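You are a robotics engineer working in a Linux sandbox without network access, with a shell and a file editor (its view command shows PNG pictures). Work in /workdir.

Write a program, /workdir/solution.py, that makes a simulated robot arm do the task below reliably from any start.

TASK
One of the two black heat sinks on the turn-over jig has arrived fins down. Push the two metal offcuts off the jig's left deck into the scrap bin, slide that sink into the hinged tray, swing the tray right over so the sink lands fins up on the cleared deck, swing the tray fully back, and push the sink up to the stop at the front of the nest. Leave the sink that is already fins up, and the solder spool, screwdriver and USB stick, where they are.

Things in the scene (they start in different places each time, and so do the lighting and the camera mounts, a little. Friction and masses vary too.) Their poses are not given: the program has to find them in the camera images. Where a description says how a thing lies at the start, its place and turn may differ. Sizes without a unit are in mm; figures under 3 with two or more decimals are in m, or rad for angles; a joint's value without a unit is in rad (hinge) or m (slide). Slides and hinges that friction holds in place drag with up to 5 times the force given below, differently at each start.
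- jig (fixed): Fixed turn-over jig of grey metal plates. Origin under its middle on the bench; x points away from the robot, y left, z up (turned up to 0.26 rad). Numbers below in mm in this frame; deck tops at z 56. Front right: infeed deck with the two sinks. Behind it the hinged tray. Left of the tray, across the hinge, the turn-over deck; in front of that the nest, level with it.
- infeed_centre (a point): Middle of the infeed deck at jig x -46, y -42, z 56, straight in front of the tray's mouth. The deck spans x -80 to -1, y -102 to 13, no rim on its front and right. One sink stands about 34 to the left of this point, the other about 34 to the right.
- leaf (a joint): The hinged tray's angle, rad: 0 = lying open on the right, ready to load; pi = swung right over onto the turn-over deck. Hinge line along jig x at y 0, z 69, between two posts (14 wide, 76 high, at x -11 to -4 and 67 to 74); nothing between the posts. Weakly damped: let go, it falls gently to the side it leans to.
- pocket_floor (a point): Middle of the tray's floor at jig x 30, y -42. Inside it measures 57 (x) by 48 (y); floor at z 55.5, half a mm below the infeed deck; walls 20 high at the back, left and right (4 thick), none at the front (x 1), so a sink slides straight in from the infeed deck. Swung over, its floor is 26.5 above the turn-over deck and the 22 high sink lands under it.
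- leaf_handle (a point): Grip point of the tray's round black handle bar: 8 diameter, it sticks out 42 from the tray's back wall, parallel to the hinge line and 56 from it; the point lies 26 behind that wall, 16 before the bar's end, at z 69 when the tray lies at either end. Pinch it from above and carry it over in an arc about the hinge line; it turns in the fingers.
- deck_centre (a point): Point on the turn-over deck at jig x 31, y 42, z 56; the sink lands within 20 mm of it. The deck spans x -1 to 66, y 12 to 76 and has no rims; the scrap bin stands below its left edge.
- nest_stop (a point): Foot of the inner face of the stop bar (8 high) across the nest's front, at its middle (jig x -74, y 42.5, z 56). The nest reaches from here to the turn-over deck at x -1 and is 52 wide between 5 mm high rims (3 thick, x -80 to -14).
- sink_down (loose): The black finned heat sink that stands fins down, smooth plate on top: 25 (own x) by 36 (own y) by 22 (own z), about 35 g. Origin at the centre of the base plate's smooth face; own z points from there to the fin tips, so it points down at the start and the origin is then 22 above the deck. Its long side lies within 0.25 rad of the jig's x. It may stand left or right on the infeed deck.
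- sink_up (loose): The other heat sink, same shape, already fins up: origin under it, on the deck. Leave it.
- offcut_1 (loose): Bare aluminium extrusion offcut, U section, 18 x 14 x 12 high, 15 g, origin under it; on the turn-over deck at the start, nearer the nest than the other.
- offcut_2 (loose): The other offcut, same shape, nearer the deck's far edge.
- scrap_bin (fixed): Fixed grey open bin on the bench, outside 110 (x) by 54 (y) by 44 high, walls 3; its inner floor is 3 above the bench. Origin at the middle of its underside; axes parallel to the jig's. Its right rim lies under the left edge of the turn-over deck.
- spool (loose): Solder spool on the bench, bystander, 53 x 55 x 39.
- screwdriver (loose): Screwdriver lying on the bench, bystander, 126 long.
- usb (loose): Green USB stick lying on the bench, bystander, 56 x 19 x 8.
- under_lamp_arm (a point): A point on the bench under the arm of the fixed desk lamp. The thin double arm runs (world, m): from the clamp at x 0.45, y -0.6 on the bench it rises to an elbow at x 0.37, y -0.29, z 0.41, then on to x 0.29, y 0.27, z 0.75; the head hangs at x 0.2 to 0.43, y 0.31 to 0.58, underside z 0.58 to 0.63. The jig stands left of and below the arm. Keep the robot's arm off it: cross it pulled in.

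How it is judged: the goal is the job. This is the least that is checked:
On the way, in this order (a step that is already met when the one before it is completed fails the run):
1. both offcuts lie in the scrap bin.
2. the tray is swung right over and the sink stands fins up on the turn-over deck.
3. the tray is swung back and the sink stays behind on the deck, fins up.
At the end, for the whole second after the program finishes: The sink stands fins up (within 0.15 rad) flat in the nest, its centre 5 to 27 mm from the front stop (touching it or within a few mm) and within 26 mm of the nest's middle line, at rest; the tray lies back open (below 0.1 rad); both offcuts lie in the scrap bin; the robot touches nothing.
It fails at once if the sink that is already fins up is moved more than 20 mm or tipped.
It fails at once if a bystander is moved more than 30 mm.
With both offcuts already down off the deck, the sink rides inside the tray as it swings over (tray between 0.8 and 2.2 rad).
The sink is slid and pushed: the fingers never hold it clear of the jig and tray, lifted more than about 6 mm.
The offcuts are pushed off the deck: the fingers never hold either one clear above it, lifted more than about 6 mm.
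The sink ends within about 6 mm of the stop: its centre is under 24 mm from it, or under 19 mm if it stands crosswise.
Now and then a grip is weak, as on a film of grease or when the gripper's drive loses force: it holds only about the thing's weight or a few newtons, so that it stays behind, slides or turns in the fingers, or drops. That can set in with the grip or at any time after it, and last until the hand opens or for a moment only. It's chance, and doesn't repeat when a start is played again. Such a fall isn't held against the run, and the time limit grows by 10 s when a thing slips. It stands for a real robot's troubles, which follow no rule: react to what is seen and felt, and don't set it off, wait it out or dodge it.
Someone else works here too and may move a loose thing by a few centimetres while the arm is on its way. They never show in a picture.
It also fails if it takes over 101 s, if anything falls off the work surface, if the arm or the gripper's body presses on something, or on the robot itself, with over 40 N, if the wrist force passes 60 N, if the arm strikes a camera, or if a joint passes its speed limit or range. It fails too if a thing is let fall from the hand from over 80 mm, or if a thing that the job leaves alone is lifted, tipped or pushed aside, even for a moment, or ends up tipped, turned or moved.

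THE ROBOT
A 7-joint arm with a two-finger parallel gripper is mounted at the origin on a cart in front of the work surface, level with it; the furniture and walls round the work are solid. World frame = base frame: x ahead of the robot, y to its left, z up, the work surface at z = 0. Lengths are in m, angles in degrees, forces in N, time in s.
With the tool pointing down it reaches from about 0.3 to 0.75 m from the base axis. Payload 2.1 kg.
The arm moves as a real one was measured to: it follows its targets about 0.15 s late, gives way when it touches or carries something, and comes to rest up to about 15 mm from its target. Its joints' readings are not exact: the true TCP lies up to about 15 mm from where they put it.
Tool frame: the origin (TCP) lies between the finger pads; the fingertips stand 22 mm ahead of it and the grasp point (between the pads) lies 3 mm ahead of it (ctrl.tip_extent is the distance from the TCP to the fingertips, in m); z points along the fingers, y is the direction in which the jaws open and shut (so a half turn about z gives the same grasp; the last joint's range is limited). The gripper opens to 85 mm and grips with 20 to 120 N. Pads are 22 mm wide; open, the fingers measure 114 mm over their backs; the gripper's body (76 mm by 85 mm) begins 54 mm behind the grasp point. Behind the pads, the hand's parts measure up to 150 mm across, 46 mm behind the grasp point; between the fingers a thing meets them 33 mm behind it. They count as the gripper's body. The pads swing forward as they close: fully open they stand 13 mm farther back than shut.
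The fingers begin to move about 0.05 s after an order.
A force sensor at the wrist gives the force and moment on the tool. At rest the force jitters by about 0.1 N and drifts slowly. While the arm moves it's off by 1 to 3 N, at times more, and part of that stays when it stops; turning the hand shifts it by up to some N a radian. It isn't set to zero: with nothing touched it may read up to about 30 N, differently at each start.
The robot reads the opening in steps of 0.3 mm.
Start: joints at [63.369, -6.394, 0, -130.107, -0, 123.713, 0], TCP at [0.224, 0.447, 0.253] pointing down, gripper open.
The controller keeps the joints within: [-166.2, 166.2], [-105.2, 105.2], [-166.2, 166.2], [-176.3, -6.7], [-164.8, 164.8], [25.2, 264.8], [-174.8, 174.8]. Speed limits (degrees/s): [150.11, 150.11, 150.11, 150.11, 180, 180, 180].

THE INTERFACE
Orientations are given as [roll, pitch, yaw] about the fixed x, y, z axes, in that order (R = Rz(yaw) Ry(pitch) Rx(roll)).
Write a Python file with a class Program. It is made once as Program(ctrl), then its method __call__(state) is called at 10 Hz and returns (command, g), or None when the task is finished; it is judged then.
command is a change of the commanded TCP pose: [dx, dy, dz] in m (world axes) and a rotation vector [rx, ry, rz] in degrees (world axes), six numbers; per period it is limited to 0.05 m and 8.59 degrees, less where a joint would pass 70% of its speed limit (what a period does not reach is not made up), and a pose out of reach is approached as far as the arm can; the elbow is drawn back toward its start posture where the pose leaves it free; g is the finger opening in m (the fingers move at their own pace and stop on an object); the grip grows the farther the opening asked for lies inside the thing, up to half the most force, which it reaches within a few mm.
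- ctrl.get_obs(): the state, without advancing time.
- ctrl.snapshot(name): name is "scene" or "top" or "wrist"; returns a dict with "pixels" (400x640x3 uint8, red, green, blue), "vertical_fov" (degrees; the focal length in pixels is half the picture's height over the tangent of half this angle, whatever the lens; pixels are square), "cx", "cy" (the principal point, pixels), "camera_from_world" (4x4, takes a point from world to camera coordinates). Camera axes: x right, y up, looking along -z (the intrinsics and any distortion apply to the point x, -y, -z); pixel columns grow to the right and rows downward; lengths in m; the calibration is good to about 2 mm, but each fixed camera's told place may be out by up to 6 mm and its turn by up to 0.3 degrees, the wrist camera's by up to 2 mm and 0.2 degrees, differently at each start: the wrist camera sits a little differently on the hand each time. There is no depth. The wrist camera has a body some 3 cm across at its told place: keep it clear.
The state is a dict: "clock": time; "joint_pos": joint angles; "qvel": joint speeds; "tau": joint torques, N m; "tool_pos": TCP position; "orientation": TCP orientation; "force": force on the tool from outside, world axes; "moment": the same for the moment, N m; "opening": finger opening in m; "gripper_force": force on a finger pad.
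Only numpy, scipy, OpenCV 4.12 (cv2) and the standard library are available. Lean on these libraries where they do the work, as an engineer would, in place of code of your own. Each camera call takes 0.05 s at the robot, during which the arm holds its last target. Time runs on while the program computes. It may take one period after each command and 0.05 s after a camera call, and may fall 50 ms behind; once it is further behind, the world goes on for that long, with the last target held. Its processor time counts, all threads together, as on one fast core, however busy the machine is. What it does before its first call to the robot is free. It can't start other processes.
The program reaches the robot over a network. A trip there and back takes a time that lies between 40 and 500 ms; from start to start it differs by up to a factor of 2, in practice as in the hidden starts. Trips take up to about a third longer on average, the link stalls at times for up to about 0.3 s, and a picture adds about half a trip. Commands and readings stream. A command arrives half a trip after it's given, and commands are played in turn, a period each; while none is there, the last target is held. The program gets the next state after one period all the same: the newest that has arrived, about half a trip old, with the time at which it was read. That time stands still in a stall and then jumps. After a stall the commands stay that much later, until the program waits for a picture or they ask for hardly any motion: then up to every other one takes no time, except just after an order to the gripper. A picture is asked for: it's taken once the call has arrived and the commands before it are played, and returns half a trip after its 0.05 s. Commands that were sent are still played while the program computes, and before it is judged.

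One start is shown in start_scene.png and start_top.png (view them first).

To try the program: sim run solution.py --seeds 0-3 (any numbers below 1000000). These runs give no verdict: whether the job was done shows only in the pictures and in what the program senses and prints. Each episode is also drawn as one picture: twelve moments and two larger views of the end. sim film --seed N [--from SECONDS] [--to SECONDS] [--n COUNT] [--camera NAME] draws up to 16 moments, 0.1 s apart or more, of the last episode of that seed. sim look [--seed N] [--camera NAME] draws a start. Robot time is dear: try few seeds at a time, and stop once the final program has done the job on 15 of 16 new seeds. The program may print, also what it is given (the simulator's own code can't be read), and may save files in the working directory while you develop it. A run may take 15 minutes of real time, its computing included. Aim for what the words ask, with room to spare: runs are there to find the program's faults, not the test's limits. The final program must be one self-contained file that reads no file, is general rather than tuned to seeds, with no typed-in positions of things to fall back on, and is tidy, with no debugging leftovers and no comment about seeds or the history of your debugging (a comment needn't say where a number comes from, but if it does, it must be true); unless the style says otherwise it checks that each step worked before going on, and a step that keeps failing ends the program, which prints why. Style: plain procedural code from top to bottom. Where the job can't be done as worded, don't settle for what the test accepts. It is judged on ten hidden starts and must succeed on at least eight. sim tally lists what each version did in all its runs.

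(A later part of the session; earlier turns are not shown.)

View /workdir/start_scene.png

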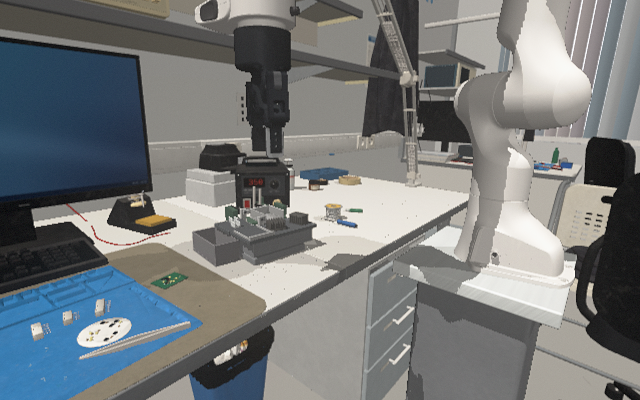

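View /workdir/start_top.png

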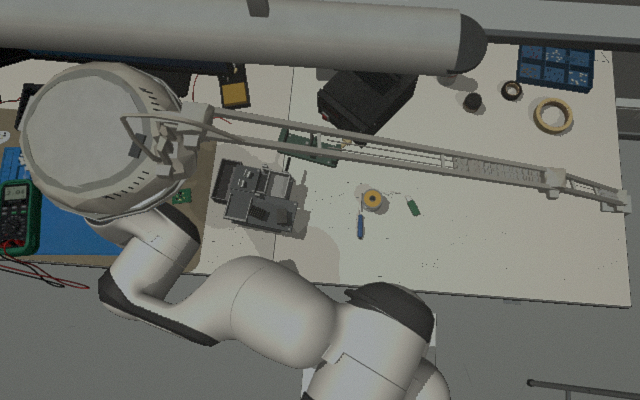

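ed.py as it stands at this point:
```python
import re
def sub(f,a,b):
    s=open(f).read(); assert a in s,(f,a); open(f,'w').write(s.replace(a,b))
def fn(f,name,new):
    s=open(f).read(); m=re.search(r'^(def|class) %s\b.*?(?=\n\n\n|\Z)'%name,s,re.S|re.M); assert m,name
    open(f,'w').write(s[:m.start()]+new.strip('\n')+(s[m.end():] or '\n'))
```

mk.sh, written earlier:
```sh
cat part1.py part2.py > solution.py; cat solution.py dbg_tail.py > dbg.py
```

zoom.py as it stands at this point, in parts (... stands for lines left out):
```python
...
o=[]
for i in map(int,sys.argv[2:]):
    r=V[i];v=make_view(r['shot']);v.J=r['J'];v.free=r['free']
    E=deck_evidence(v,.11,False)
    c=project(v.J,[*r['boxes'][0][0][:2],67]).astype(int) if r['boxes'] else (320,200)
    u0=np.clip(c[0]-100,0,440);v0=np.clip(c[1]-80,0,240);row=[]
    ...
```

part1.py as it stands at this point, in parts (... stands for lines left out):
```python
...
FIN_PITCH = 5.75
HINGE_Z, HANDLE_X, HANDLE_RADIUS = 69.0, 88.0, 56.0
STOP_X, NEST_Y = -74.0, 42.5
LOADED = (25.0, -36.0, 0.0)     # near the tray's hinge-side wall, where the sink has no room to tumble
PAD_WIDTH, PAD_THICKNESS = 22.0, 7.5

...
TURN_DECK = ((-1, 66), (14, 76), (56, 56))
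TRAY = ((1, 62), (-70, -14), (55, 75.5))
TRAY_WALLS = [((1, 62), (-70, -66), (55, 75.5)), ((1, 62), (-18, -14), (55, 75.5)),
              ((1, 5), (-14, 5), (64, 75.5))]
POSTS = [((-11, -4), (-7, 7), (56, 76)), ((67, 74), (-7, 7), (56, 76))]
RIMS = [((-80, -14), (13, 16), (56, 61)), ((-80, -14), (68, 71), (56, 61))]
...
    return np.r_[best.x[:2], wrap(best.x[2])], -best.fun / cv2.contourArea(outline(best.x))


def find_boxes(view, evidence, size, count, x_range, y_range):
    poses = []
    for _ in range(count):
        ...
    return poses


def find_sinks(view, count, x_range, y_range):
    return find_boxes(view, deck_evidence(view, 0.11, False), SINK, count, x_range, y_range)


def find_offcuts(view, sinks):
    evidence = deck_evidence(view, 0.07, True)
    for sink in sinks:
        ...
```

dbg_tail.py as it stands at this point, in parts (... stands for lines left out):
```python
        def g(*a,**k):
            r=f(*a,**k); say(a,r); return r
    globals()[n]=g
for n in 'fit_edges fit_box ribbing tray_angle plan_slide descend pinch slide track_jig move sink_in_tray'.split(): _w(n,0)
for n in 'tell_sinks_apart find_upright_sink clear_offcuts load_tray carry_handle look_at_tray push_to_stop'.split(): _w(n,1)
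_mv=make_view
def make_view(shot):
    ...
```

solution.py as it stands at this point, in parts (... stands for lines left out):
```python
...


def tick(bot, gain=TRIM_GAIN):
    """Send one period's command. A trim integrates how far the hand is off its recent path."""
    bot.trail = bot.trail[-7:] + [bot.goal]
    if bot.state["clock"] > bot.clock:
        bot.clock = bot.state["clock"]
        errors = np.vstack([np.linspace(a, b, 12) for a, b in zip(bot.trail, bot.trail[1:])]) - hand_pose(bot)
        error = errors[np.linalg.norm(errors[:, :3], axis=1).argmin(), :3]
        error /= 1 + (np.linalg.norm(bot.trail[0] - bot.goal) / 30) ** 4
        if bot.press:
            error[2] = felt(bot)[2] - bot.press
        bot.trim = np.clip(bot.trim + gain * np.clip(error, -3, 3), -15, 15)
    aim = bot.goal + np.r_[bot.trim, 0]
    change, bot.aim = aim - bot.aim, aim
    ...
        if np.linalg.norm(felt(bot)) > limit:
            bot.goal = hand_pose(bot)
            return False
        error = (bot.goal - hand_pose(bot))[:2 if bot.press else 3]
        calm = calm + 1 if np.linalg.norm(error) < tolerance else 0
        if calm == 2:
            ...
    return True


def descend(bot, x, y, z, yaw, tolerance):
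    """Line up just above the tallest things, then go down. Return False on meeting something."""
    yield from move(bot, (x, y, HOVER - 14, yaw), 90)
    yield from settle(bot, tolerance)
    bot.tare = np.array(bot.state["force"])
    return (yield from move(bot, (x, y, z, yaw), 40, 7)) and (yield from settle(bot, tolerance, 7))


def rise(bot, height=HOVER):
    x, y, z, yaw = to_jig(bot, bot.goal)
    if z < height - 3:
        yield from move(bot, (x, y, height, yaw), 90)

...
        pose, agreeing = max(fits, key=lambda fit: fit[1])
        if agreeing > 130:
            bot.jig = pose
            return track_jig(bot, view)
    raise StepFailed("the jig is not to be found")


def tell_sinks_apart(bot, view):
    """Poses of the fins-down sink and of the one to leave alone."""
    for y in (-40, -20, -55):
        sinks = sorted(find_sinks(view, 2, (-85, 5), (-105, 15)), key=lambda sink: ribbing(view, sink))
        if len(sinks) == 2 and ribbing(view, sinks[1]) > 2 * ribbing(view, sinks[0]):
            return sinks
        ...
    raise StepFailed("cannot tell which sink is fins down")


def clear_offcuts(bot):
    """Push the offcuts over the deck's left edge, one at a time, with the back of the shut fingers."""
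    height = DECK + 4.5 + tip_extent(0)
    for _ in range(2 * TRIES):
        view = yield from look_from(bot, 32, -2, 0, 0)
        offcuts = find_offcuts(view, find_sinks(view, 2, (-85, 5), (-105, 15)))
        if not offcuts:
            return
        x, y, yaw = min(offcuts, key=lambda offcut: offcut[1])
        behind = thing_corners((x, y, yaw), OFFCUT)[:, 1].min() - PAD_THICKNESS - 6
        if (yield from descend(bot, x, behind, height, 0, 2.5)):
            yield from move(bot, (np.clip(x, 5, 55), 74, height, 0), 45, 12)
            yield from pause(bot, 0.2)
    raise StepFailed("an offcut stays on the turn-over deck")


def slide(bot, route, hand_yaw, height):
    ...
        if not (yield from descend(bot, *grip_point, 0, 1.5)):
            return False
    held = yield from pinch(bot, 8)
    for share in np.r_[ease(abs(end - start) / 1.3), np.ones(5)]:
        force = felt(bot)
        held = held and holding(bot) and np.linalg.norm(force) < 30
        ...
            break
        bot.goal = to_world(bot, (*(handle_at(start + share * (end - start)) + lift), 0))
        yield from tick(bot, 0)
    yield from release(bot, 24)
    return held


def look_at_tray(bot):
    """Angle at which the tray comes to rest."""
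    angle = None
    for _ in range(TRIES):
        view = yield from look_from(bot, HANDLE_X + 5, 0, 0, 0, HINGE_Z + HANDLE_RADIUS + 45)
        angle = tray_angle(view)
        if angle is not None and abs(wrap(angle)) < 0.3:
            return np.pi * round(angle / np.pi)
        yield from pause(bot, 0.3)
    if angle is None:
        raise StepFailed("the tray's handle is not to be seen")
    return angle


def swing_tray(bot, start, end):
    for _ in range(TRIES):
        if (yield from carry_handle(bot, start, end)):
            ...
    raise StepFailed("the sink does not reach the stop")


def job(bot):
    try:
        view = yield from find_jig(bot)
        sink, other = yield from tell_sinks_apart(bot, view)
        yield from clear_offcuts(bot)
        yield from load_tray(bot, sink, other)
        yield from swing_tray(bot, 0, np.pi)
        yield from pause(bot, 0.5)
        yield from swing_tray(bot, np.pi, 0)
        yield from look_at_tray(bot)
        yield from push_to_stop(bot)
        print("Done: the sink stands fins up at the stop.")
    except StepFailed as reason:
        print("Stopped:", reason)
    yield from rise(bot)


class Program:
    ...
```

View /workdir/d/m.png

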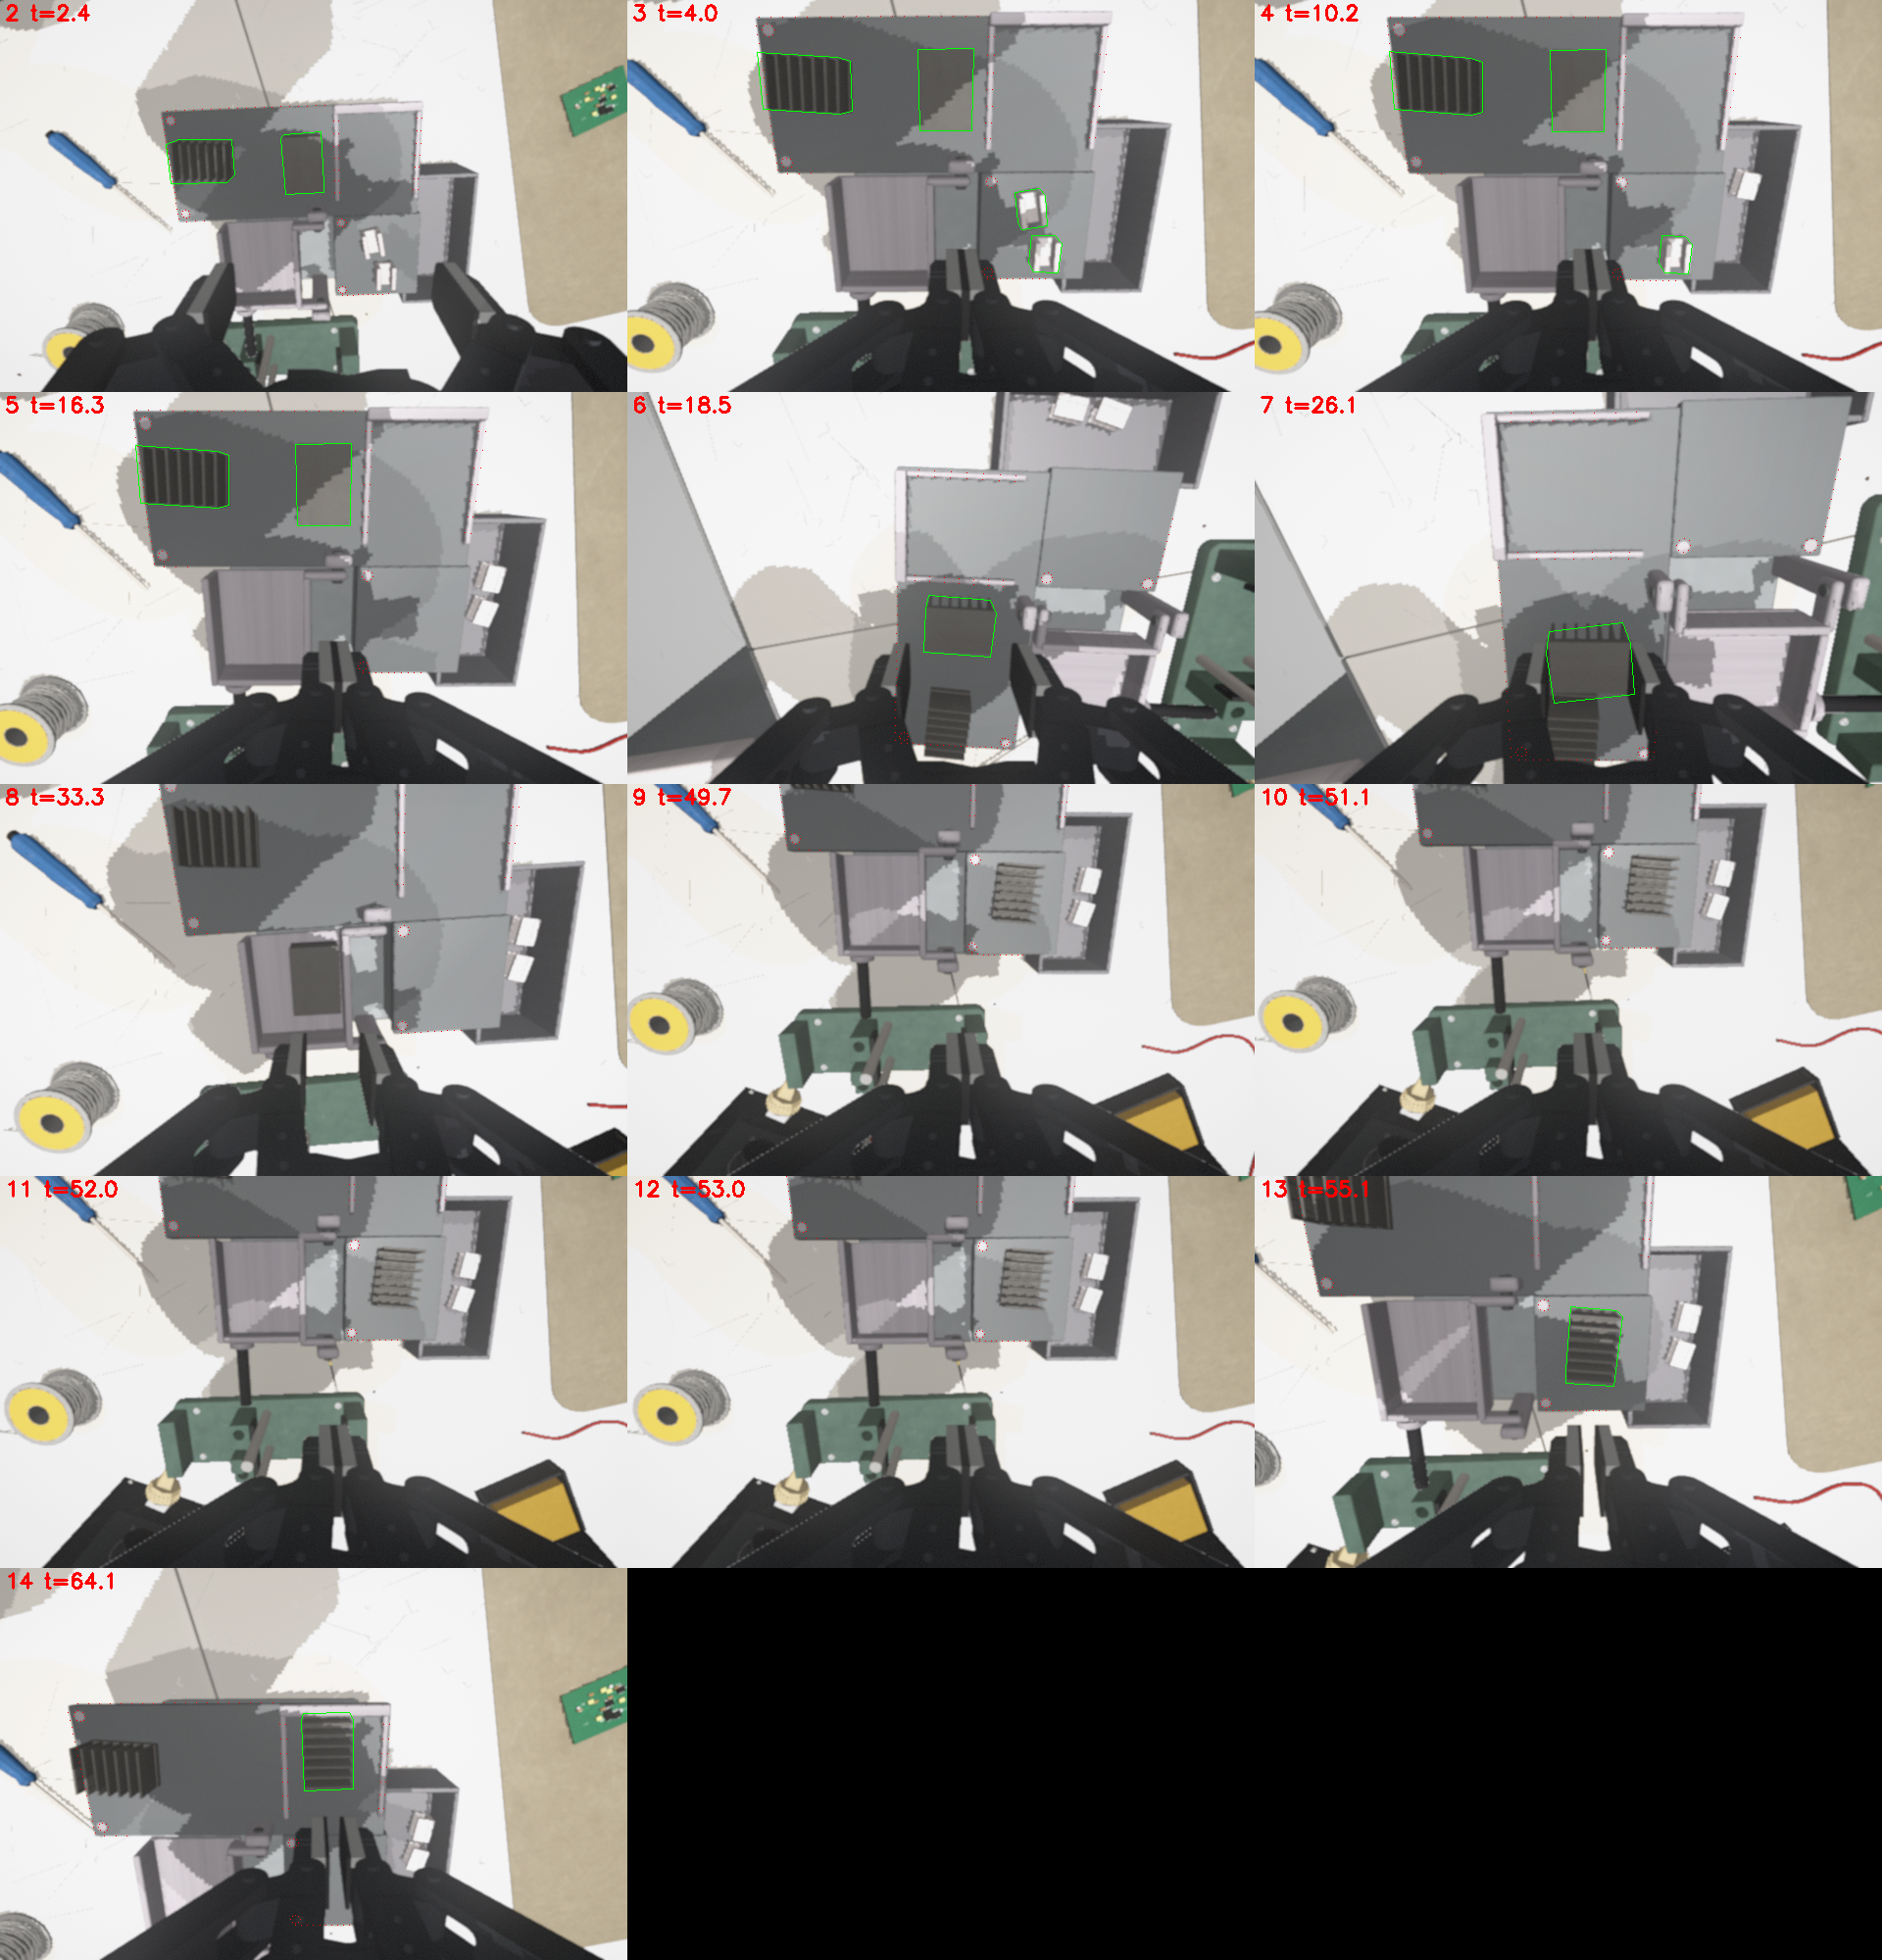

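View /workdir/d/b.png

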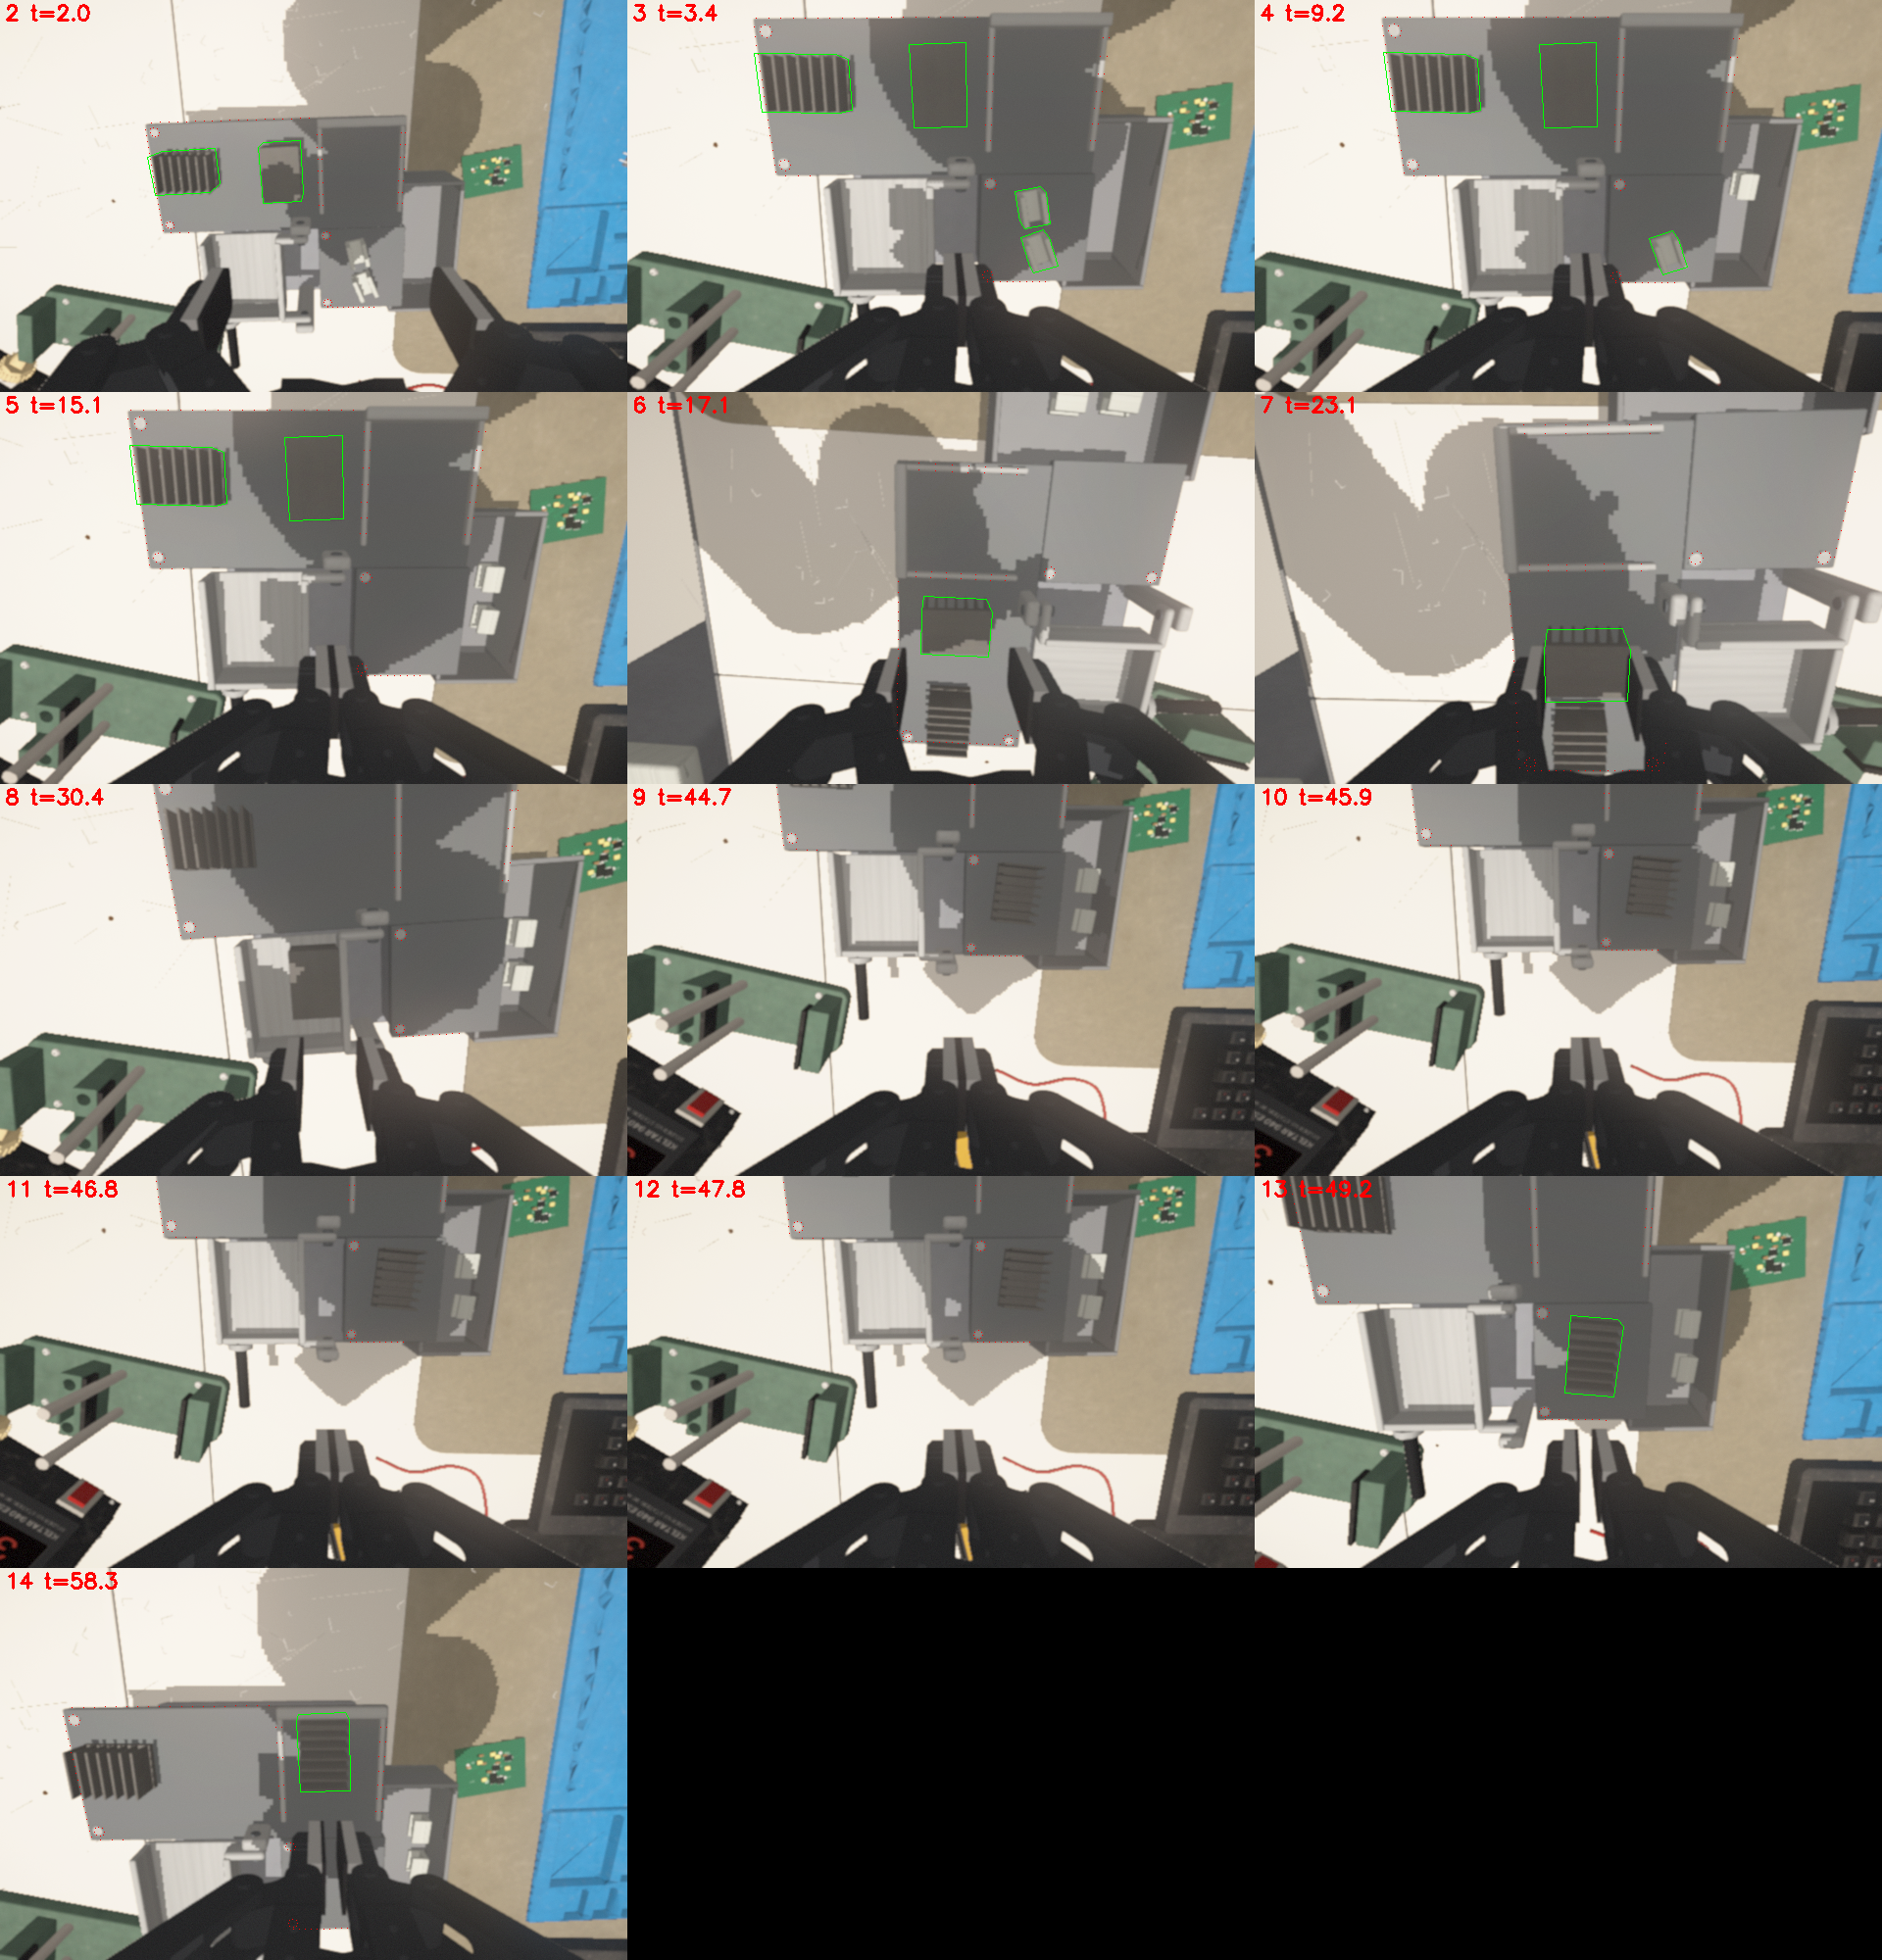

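```bash
cd /workdir; python3 - <<'E'
from ed import *
A,B='part1.py','part2.py'
fn(A,'deck_evidence','''
def deck_evidence(view, warmth):
    """Per pixel: 1 where something this much warmer in hue covers the jig, -1 where it is bare, 0 elsewhere."""
    deck, tray = np.zeros_like(view.free), np.zeros_like(view.free)
    for box in (INFEED, NEST, TURN_DECK):
        paint(deck, project(view.J, corners(box)), 1)
    deck = cv2.erode(deck, np.ones((5, 5), np.uint8)) & view.free
    screws = [((x - 3, x + 3), (y - 3, y + 3), (56, 57)) for x, y in SCREWS]
    for box in [STOP] + RIMS + POSTS + TRAY_WALLS + screws:
        paint(deck, project(view.J, corners(box)), 0, 2)
    if warmth > TRAY_WARMTH + 0.03:
        paint(tray, project(view.J, corners(TRAY)), 1)
        tray = cv2.erode(tray, np.ones((7, 7), np.uint8)) & view.free
    bare = np.percentile(view.hue[deck > 0], 35) + TRAY_WARMTH * tray
    evidence = np.clip(2 * (view.hue - bare) / (warmth - TRAY_WARMTH * tray) - 1, -1, 1)
    return evidence.astype(np.float32) * (deck | tray)
''')
fn(A,'find_boxes','''
def find_boxes(view, evidence, size, count, x_range, y_range, known_sinks):
    for sink in known_sinks:
        paint(evidence, project(view.J, thing_corners(sink, SINK)), 0, 3)
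    poses = []
    for _ in range(count):
        pose, score = fit_box(view, evidence, size, x_range, y_range)
        if score < 0.2:
            break
        poses.append(pose)
        paint(evidence, project(view.J, thing_corners(pose, size)), 0, 2)
    return poses
''')
fn(A,'find_sinks','''
def find_sinks(view, count, known_sinks=()):
    """Poses of up to count sinks besides the known ones. The gaps between fins are filled in first."""
    evidence = deck_evidence(view, SINK_WARMTH)
    solid = cv2.medianBlur(np.where((evidence == 0) | view.glare, np.float32(-1), evidence), 3)
    solid = cv2.morphologyEx(solid, cv2.MORPH_CLOSE, cv2.getStructuringElement(cv2.MORPH_ELLIPSE, (15, 15)))
    return find_boxes(view, solid * (evidence != 0), SINK, count, (-85, 70), (-105, 80), known_sinks)
''')
fn(A,'find_offcuts','''
def find_offcuts(view):
    """Poses of the offcuts left of the hinge. Where they glare, their hue says nothing."""
    evidence = deck_evidence(view, OFFCUT_WARMTH)
    evidence[view.glare & (evidence != 0)] = 1
    return find_boxes(view, evidence, OFFCUT, 2, (-74, 70), (12, 80), find_sinks(view, 2))
''')
sub(A,"count, (-85, 70), (-105, 80), known","count, (-85, 70), y_range, known")
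sub(A,"def find_sinks(view, count, known","def find_sinks(view, count, y_range, known")
sub(A,"(-74, 70), (12, 80), find_sinks(view, 2))","(-74, 70), LEFT, find_sinks(view, 2, RIGHT))")
fn(A,'sink_in_tray','XXX');sub(A,"XXX\n\n\n","")
sub(A,"(61, 18)]\n","""(61, 18)]
RIGHT, LEFT = (-105, 15), (12, 80)      # the jig's two halves, in y

# Hue (log red/blue) of each material above that of the bluish decks.
SINK_WARMTH, OFFCUT_WARMTH, TRAY_WARMTH = 0.115, 0.07, 0.065
""")
sub(A,"((1, 5), (-14, 5), (64, 75.5))]","((58, 62), (-70, 5), (55, 75.5)), ((1, 5), (-14, 5), (64, 75.5))]")
sub(A,"22.0, 7.5","22.0, 10.0");sub(A,"LOADED = (25.0,","LOADED = (24.0,")
fn(A,'tray_angle','''
def tray_side(view):
    """0 or pi if the tray's black handle shows where it lies at that end of the swing, else None."""
    x, y = np.meshgrid(np.arange(74, 101, 2.0), [-8, -1, 1, 8])
    contrasts = []
    for angle, error in itertools.product((0, np.pi), (-2, 0, 2)):
        points = np.dstack([x, y + handle_at(angle)[1] + error, np.full_like(x, HINGE_Z)])
        light = sample(view.light, project(view.J, points))
        contrasts.append((np.median(light[[0, -1]].min(0) - light[1:-1].max(0)), angle))
    contrast, angle = max(contrasts)
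    return angle if contrast > 0.25 else None
''')

fn(B,'footprint','''
def footprints(solids):
    """Points round the bases of boxes, given by their corners."""
    sides = [(box[a, :2], box[b, :2]) for box in solids for a, b in ((0, 2), (2, 6), (6, 4), (4, 0))]
    return np.vstack([np.linspace(a, b, int(np.linalg.norm(b - a) / 4) + 2) for a, b in sides])


def tall_parts():
    return footprints(corners(box) for box in TRAY_WALLS + POSTS)
''')
fn(B,'plan_slide','''
def plan_push(offcut):
    """Start, end and hand yaw of the straightest push into the bin that leaves room for the fingers."""
    pushes = []
    for yaw in np.linspace(-1, 1, 21):
        ahead = np.array([-np.sin(yaw), np.cos(yaw)])
        rear = ((thing_corners(offcut, OFFCUT)[:, :2] - offcut[:2]) @ ahead).min()
        start = offcut[:2] + ahead * (rear - PAD_THICKNESS - 4)
        end = start + ahead * (TURN_DECK[1][1] - start[1]) / ahead[1]
        room = clearance((*start, yaw), PAD_WIDTH, 3 * PAD_THICKNESS, tall_parts())[0]
        pushes.append((abs(yaw) + max(0, 2 - room) + abs(end[0] - np.clip(end[0], 2, 56)), start, end, yaw))
    return min(pushes, key=lambda push: push[0])[1:]


def plan_pinch(sink, other, gap):
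    """Pose along the sink's axis with most room for fingers opened to gap at its ends, and that room."""
    obstacles = np.r_[tall_parts(), footprints([thing_corners(other, SINK)])]
    shifts = np.arange(-3, 3.1, 0.5)
    spots = sink + shifts[:, None] * [np.cos(sink[2]), np.sin(sink[2]), 0]
    room = np.minimum(clearance(spots, gap + 2 * PAD_THICKNESS, PAD_WIDTH, obstacles),
                      (gap - SINK[0]) / 2 - np.abs(shifts))
    return spots[room.argmax()], room.max()


def plan_slide(sink, other):
    """Poses that take the pinched sink into the tray, well clear of the other sink and the jig."""
    fixed, loose = tall_parts(), footprints([thing_corners(other, SINK)])
    length = SINK[0] + 2 * PAD_THICKNESS

    def cost(route):
        poses = np.vstack([np.linspace(a, b, 10) for a, b in zip(route, route[1:])])
        risk = (np.exp(-clearance(poses, length, SINK[1], fixed) / 2)
                + 4 * np.exp(-clearance(poses, length, SINK[1], loose) / 2))
        return np.log(risk.max() + risk.mean() + 0.02) + 0.01 * np.linalg.norm(np.diff(route, axis=0), axis=1).sum()

    routes = [np.array([sink, (x, y, 0), (max(x, -20), lane, 0), (max(x, 10), lane, 0)])
              for lane in np.arange(-49.5, -34, 1.5) for y in (lane - 6, lane, lane + 6)
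              for x in sink[0] + np.array([-18, -6, 0, 6, 12])]
    return [*min(routes, key=cost)[1:], LOADED]
''')
sub(B,"""        if bot.press:
            error[2] = felt(bot)[2] - bot.press
""","""        if bot.sliding_at:
            error[2] = min(felt(bot)[2] - PRESS, 2 * (bot.sliding_at + 1 - hand_pose(bot)[2]))
""")
sub(B,'''A trim integrates how far the hand is off its recent path."""''','''A trim integrates how far the hand is off its recent path.

    While a sink is slid, the trim's z keeps it pressed lightly on the deck instead.
    """''')
sub(B,"2 if bot.press else","2 if bot.sliding_at else");sub(B,"press=0,","sliding_at=None,")
sub(B,"TRIES = 4\n","PRESS = 1.2         # N\nTRIES = 4\n")
fn(B,'slide','''
def slide(bot, route, hand_yaw):
    """Slide the pinched sink through the poses without lifting it. False if it snags or is lost."""
    height = to_jig(bot, bot.goal)[2] - 0.5
    bot.sliding_at, free = hand_pose(bot)[2], True
    for x, y, yaw in route:
        free = free and holding(bot) and (yield from move(bot, (x, y, height, yaw + hand_yaw), 35, 10))
    free = free and (yield from settle(bot, 2, 10))
    bot.sliding_at = None
    return free


def shift_sink(bot, sink, x, y):
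    """Pinch a badly placed sink by its left and right, which squares it up, and slide it to (x, y)."""
    width = SINK[1] if abs(sink[2]) < np.pi / 4 else SINK[0]
    bot.grip = width + 12
    if (yield from descend(bot, *sink[:2], PINCH_Z + tip_extent(width), wrap(sink[2], np.pi / 2), 1.5)):
        if (yield from pinch(bot, width)):
            yield from slide(bot, [(x, y, 0)], 0)
        yield from release(bot, width + 8)
''')
sub(B,"PRESS = 1.2 ","PUSH_Z, PINCH_Z = DECK + 5.5, DECK + 14     # heights of the fingertips\nPRESS = 1.2 ")
sub(B,"find_sinks(view, 2, (-85, 5), (-105, 15)), key","find_sinks(view, 2, RIGHT), key")
sub(B,"            return track_jig(bot, view)\n","            return\n")
fn(B,'clear_offcuts','''
def clear_offcuts(bot):
    """Push the offcuts over the deck's left edge with the shut fingers. Return the view of the bare deck."""
    height = PUSH_Z + tip_extent(0)
    for _ in range(2 * TRIES):
        view = yield from look_from(bot, 32, -2, 0, 0)
        offcuts = find_offcuts(view)
        if not offcuts:
            return view
        start, end, yaw = plan_push(min(offcuts, key=lambda offcut: offcut[1]))
        if (yield from descend(bot, *start, height, yaw, 2)):
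            yield from move(bot, (*end, height, yaw), 45, 12)
            yield from pause(bot, 0.2)
    raise StepFailed("an offcut stays on the turn-over deck")
''')
fn(B,'load_tray','''
def slide_into_tray(bot, sink, other, across):
    """Slide the pinched sink in, checking that it has come along before it passes the other one."""
    route = plan_slide(sink, other)
    if not (yield from slide(bot, route[:1], across)):
        return False
    found = find_sinks(track_jig(bot, wrist_view(bot)), 1, RIGHT, [other])
    if not found or abs(found[0][1] - to_jig(bot, hand_pose(bot))[1]) > 4:
        return False
    return (yield from slide(bot, route[1:], across))


def load_tray(bot, sink, other):
    """Pinch the sink by its ends and slide it along the deck into the tray."""
    gap = SINK[0] + 9
    across = np.pi / 2 * np.sign(other[1] - sink[1])    # puts the camera on the side away from the other sink
    viewpoint = (*sink[:2], sink[2] + across)
    for _ in range(2 * TRIES):
        found = find_sinks((yield from look_from(bot, *viewpoint, gap)), 1, RIGHT, [other])
        if not found:
            viewpoint = (35, -42, 0)
            continue
        sink = found[0]
        if thing_corners(sink, SINK)[:, 0].min() > TRAY[0][0]:
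            return
        spot, room = plan_pinch(sink, other, gap)
        if room < -0.5 and sink[0] > -42:
            yield from look_from(bot, *sink[:2], 0, gap)
            yield from shift_sink(bot, sink, -48, sink[1])
        elif np.linalg.norm(sink[:2] - viewpoint[:2]) > 8 or viewpoint[2] == 0:
            viewpoint = (*sink[:2], sink[2] + across)
        elif (yield from descend(bot, *spot[:2], PINCH_Z + tip_extent(SINK[0]), spot[2] + across, 1.2)):
            if (yield from pinch(bot, SINK[0])) and (yield from slide_into_tray(bot, spot, other, across)):
                viewpoint = (45, -30, 0)
            else:
                print("The sink slipped or snagged; looking again.")
                viewpoint = to_jig(bot, bot.goal)[[0, 1, 3]]
            yield from release(bot, SINK[0] + 6)
    raise StepFailed("the sink does not go into the tray")
''')
fn(B,'descend','''
def descend(bot, x, y, z, yaw, tolerance):
    """Line up just above the tallest things, then go down. Return False on meeting something."""
    yield from move(bot, (x, y, HOVER - 14, yaw), 90)
    yield from settle(bot, tolerance)
    bot.tare = np.array(bot.state["force"])
    if (yield from move(bot, (x, y, z, yaw), 40, 4)) and (yield from settle(bot, tolerance, 4)):
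        return True
    print("The fingers met something on the way down; looking again.")
    return False
''')
sub(B,"""    yield from release(bot, 24)
    return held""","""    held = held and np.linalg.norm((bot.goal - hand_pose(bot))[:3]) < 8
    yield from release(bot, 24)
    return held""")
sub(B,"np.ones(5)]","np.ones(7)]")
fn(B,'look_at_tray','''
def look_at_tray(bot):
    """The end of its swing at which the tray comes to rest."""
    for _ in range(TRIES):
        side = tray_side((yield from look_from(bot, HANDLE_X, 0, 0, 0, HINGE_Z + HANDLE_RADIUS + 45)))
        if side is not None:
            return side
        yield from pause(bot, 0.4)
    raise StepFailed("the tray does not come to rest at either end of its swing")
''')
fn(B,'swing_tray','''
def swing_over(bot):
    for _ in range(TRIES):
        if (yield from carry_handle(bot, 0, np.pi)):
            return
        print("The handle was not carried right over; looking where the tray lies.")
        if (yield from look_at_tray(bot)) == np.pi:
            return
    raise StepFailed("the tray does not swing over")


def swing_back(bot):
    for _ in range(TRIES):
        if not (yield from carry_handle(bot, np.pi, 0)):
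            print("The handle was not carried right back; looking where the tray lies.")
        if (yield from look_at_tray(bot)) == 0:
            return
    raise StepFailed("the tray does not swing back")
''')
fn(B,'push_to_stop','''
def push_to_stop(bot, other):
    """Push the sink along the nest until the stop is felt, squaring it up first if it would catch a rim."""
    height = PUSH_Z + tip_extent(6)
    viewpoint = (60, NEST_Y)
    for _ in range(2 * TRIES):
        view = yield from look_from(bot, *viewpoint, 0, 6)
        found = find_sinks(view, 1, LEFT, [other])
        if not found:
            viewpoint = (20 if viewpoint[0] > 40 else 60, NEST_Y)
            continue
        x, y, yaw = sink = found[0]
        if ribbing(view, sink) < 0.015:
            raise StepFailed("the sink does not stand fins up")
        length = SINK[0] if abs(yaw) < np.pi / 4 else SINK[1]
        if x - length / 2 - STOP_X < 1.5:
            return
        outline = thing_corners(sink, SINK)
        start = (outline[:, 0].max() + PAD_WIDTH / 2 + 5, y, 0)
        if (abs(wrap(yaw, np.pi / 2)) > 0.3 or (x > -14 and np.abs(outline[:, 1] - NEST_Y).max() > 23)
                or clearance(start, PAD_WIDTH, 6 + 3 * PAD_THICKNESS, tall_parts())[0] < 2):
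            yield from shift_sink(bot, sink, min(x, 25), NEST_Y)
        elif (yield from descend(bot, *start[:2], height, 0, 1.5)):
            home, lane = STOP_X + length + PAD_WIDTH / 2, np.clip(y, NEST_Y - 2, NEST_Y + 4)
            if (yield from move(bot, (home + 4, lane, height, 0), 45, 8)):
                yield from move(bot, (home - 10, lane, height, 0), 9, 2)
            x, y, _, _ = to_jig(bot, hand_pose(bot))
            yield from move(bot, (x + 6, y, height + 2, 0), 40)
            viewpoint = (x + 6, y)
    raise StepFailed("the sink does not reach the stop")
''')
fn(B,'job','''
def job(bot):
    try:
        yield from find_jig(bot)
        view = yield from clear_offcuts(bot)
        sink, other = yield from tell_sinks_apart(bot, view)
        yield from load_tray(bot, sink, other)
        yield from swing_over(bot)
        yield from pause(bot, 0.5)
        yield from swing_back(bot)
        yield from push_to_stop(bot, other)
        print("Done: the sink stands fins up at the stop.")
    except StepFailed as reason:
        print("Stopped:", reason)
    yield from rise(bot)
''')
sub('dbg_tail.py','tray_angle','tray_side plan_pinch plan_push')
sub('dbg_tail.py','find_upright_sink','shift_sink')
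sub('zoom.py',',.11,False',',.115')
E
sh mk.sh; cat > off.py <<'E'
import pickle,sys
from solution import *
import solution as S
np.set_printoptions(precision=2,suppress=True,linewidth=200)
fb=S.fit_box;sc=[]
def f(*a):
    r=fb(*a);sc.append(round(r[1],2));return r
S.fit_box=f
for id in sys.argv[1:]:
  log,V,ev=pickle.load(open('d/r%s.pkl'%id,'rb'));print(id)
  for i,r in enumerate(V):
    if 'J' not in r or i in(2,4,10,11,12) and i<len(V)-2: continue
    v=make_view(r['shot']);v.free=r['free'];v.J=r['J'];sc.clear()
    if i<=5:
        o=find_offcuts(v);s=sorted(find_sinks(v,2,RIGHT),key=lambda s:ribbing(v,s));other=s[1]
    else: o=tray_side(v) if i==9 else '';s=find_sinks(v,1,RIGHT,[other])+find_sinks(v,1,LEFT,[other])
    print(' ',i,*s,np.array([ribbing(v,k) for k in s])*10,o,np.array(sc))
E
python3 off.py 25691 6920 1929 23047 57954
```

```text
25691
  3 [-49.47 -73.91   0.15] [-46.53 -10.14   1.48] [0.05 0.57] [array([41.53, 44.89, -0.32]), array([14.61, 45.45, -0.2 ])] [0.77 0.73 0.9  0.92 0.77 0.73]
  5 [-49.48 -73.92   0.15] [-46.61 -10.05   1.5 ] [0.04 0.77] [] [ 0.77  0.75 -0.    0.77  0.75]
  6 [-49.78 -72.81   0.17] [0.1]  [0.74 0.  ]
  7 [-37.03 -53.09  -0.01] [0.05]  [ 0.65 -0.  ]
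  8 [ 26.75 -33.04   0.01] [0.09]  [0.8 0.1]
  9 [25.78 33.21  0.03] [1.43] 0 [-0.    0.71]
  10 [25.04 33.74  0.01] [4.63]  [-0.    0.82]
  11 [-57.51  33.09   0.02] [3.88]  [-0.    0.81]
6920
  3 [-47.44 -10.6    0.03] [-49.04 -74.78   1.56] [0.03 4.16] [array([42.26, 46.16,  0.34]), array([15.86, 40.54,  0.21])] [0.84 0.72 0.76 0.69 0.84 0.72]
  5 [-47.73 -10.7    0.03] [-49.17 -74.83   1.55] [0.03 4.2 ] [] [0.85 0.75 0.1  0.85 0.75]
  6 [-47.32 -12.26   0.01] [0.07]  [ 0.67 -0.  ]
  7 [-45.38 -29.45   0.04] [0.03]  [ 0.62 -0.  ]
  8 [ 24.02 -30.35   0.  ] [0.04]  [0.63 0.02]
  9 [24.71 43.92 -0.04] [0.41] 0 [-0.    0.55]
  13 [24.29 43.9  -0.07] [1.27]  [-0.    0.74]
  14 [-58.19  37.85   0.01] [1.12]  [-0.    0.64]
1929
  3 [-48.35 -75.94  -0.22] [-49.47  -6.4   -1.49] [0.02 4.16] [array([17.22, 44.12, -0.14]), array([43.98, 54.32, -0.13])] [0.69 0.77 0.38 0.32 0.69 0.77]
  5 [-48.26 -75.61  -0.2 ] [-49.25  -6.43  -1.5 ] [0.02 4.72] [] [ 0.71  0.77 -0.    0.71  0.77]
  6 [-47.43 -73.33  -0.17] [0.04]  [0.6 0. ]
  7 [-41.6  -53.08   0.01] [0.03]  [ 0.7 -0. ]
  8 [ 24.37 -36.59   0.02] [0.03]  [0.79 0.07]
  9 [24.79 31.97 -0.03] [1.64] 0 [-0.    0.71]
  10 [24.9  32.29 -0.01] [6.17]  [-0.    0.82]
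  11 [-57.7   34.41  -0.01] [5.91]  [-0.    0.81]
23047
  3 [-47.81 -75.81   0.  ] [-45.28 -10.41  -1.34] [0.08 0.33] [array([17.14, 50.6 , -0.4 ]), array([45.11, 42.55,  0.32])] [0.81 0.78 0.82 0.76 0.81 0.78]
  5 [-47.84 -75.84  -0.02] [-45.24 -10.23  -1.31] [0.06 0.36] [] [ 0.81  0.78 -0.    0.81  0.78]
  6 [-48.01 -74.37   0.03] [0.06]  [0.69 0.  ]
  7 [-41.4  -54.62   0.02] [0.04]  [ 0.69 -0.  ]
  8 [ 24.14 -33.23   0.01] [0.07]  [0.94 0.08]
  9 [21.47 33.63  0.03] [0.33] 0 [0.06 0.72]
  12 [21.37 34.63  0.03] [0.75]  [0.11 0.84]
  13 [-57.49  33.81   0.02] [0.94]  [0.02 0.8 ]
57954
  3 [-44.81  -7.71   0.  ] [-48.25 -75.03   1.51] [0.07 3.45] [array([45.23, 49.94,  0.04]), array([18.05, 40.  ,  0.14])] [0.91 0.83 0.81 0.85 0.91 0.83]
  5 [-44.75  -7.75   0.01] [-48.3  -74.84   1.51] [0.06 3.51] [] [ 0.91  0.85 -0.    0.91  0.85]
  6 [-44.49  -9.45  -0.01] [0.03]  [ 0.6 -0. ]
  7 [-38.34 -34.49   0.12] [0.04]  [ 0.55 -0.  ]
  8 [ 23.93 -31.75  -0.  ] [0.03]  [0.67 0.01]
  9 [23.6  43.25 -0.05] [1.48] 0 [-0.    0.66]
  13 [24.02 43.59 -0.07] [2.77]  [-0.    0.75]
  14 [-57.6   37.71  -0.01] [2.17]  [-0.    0.74]
```

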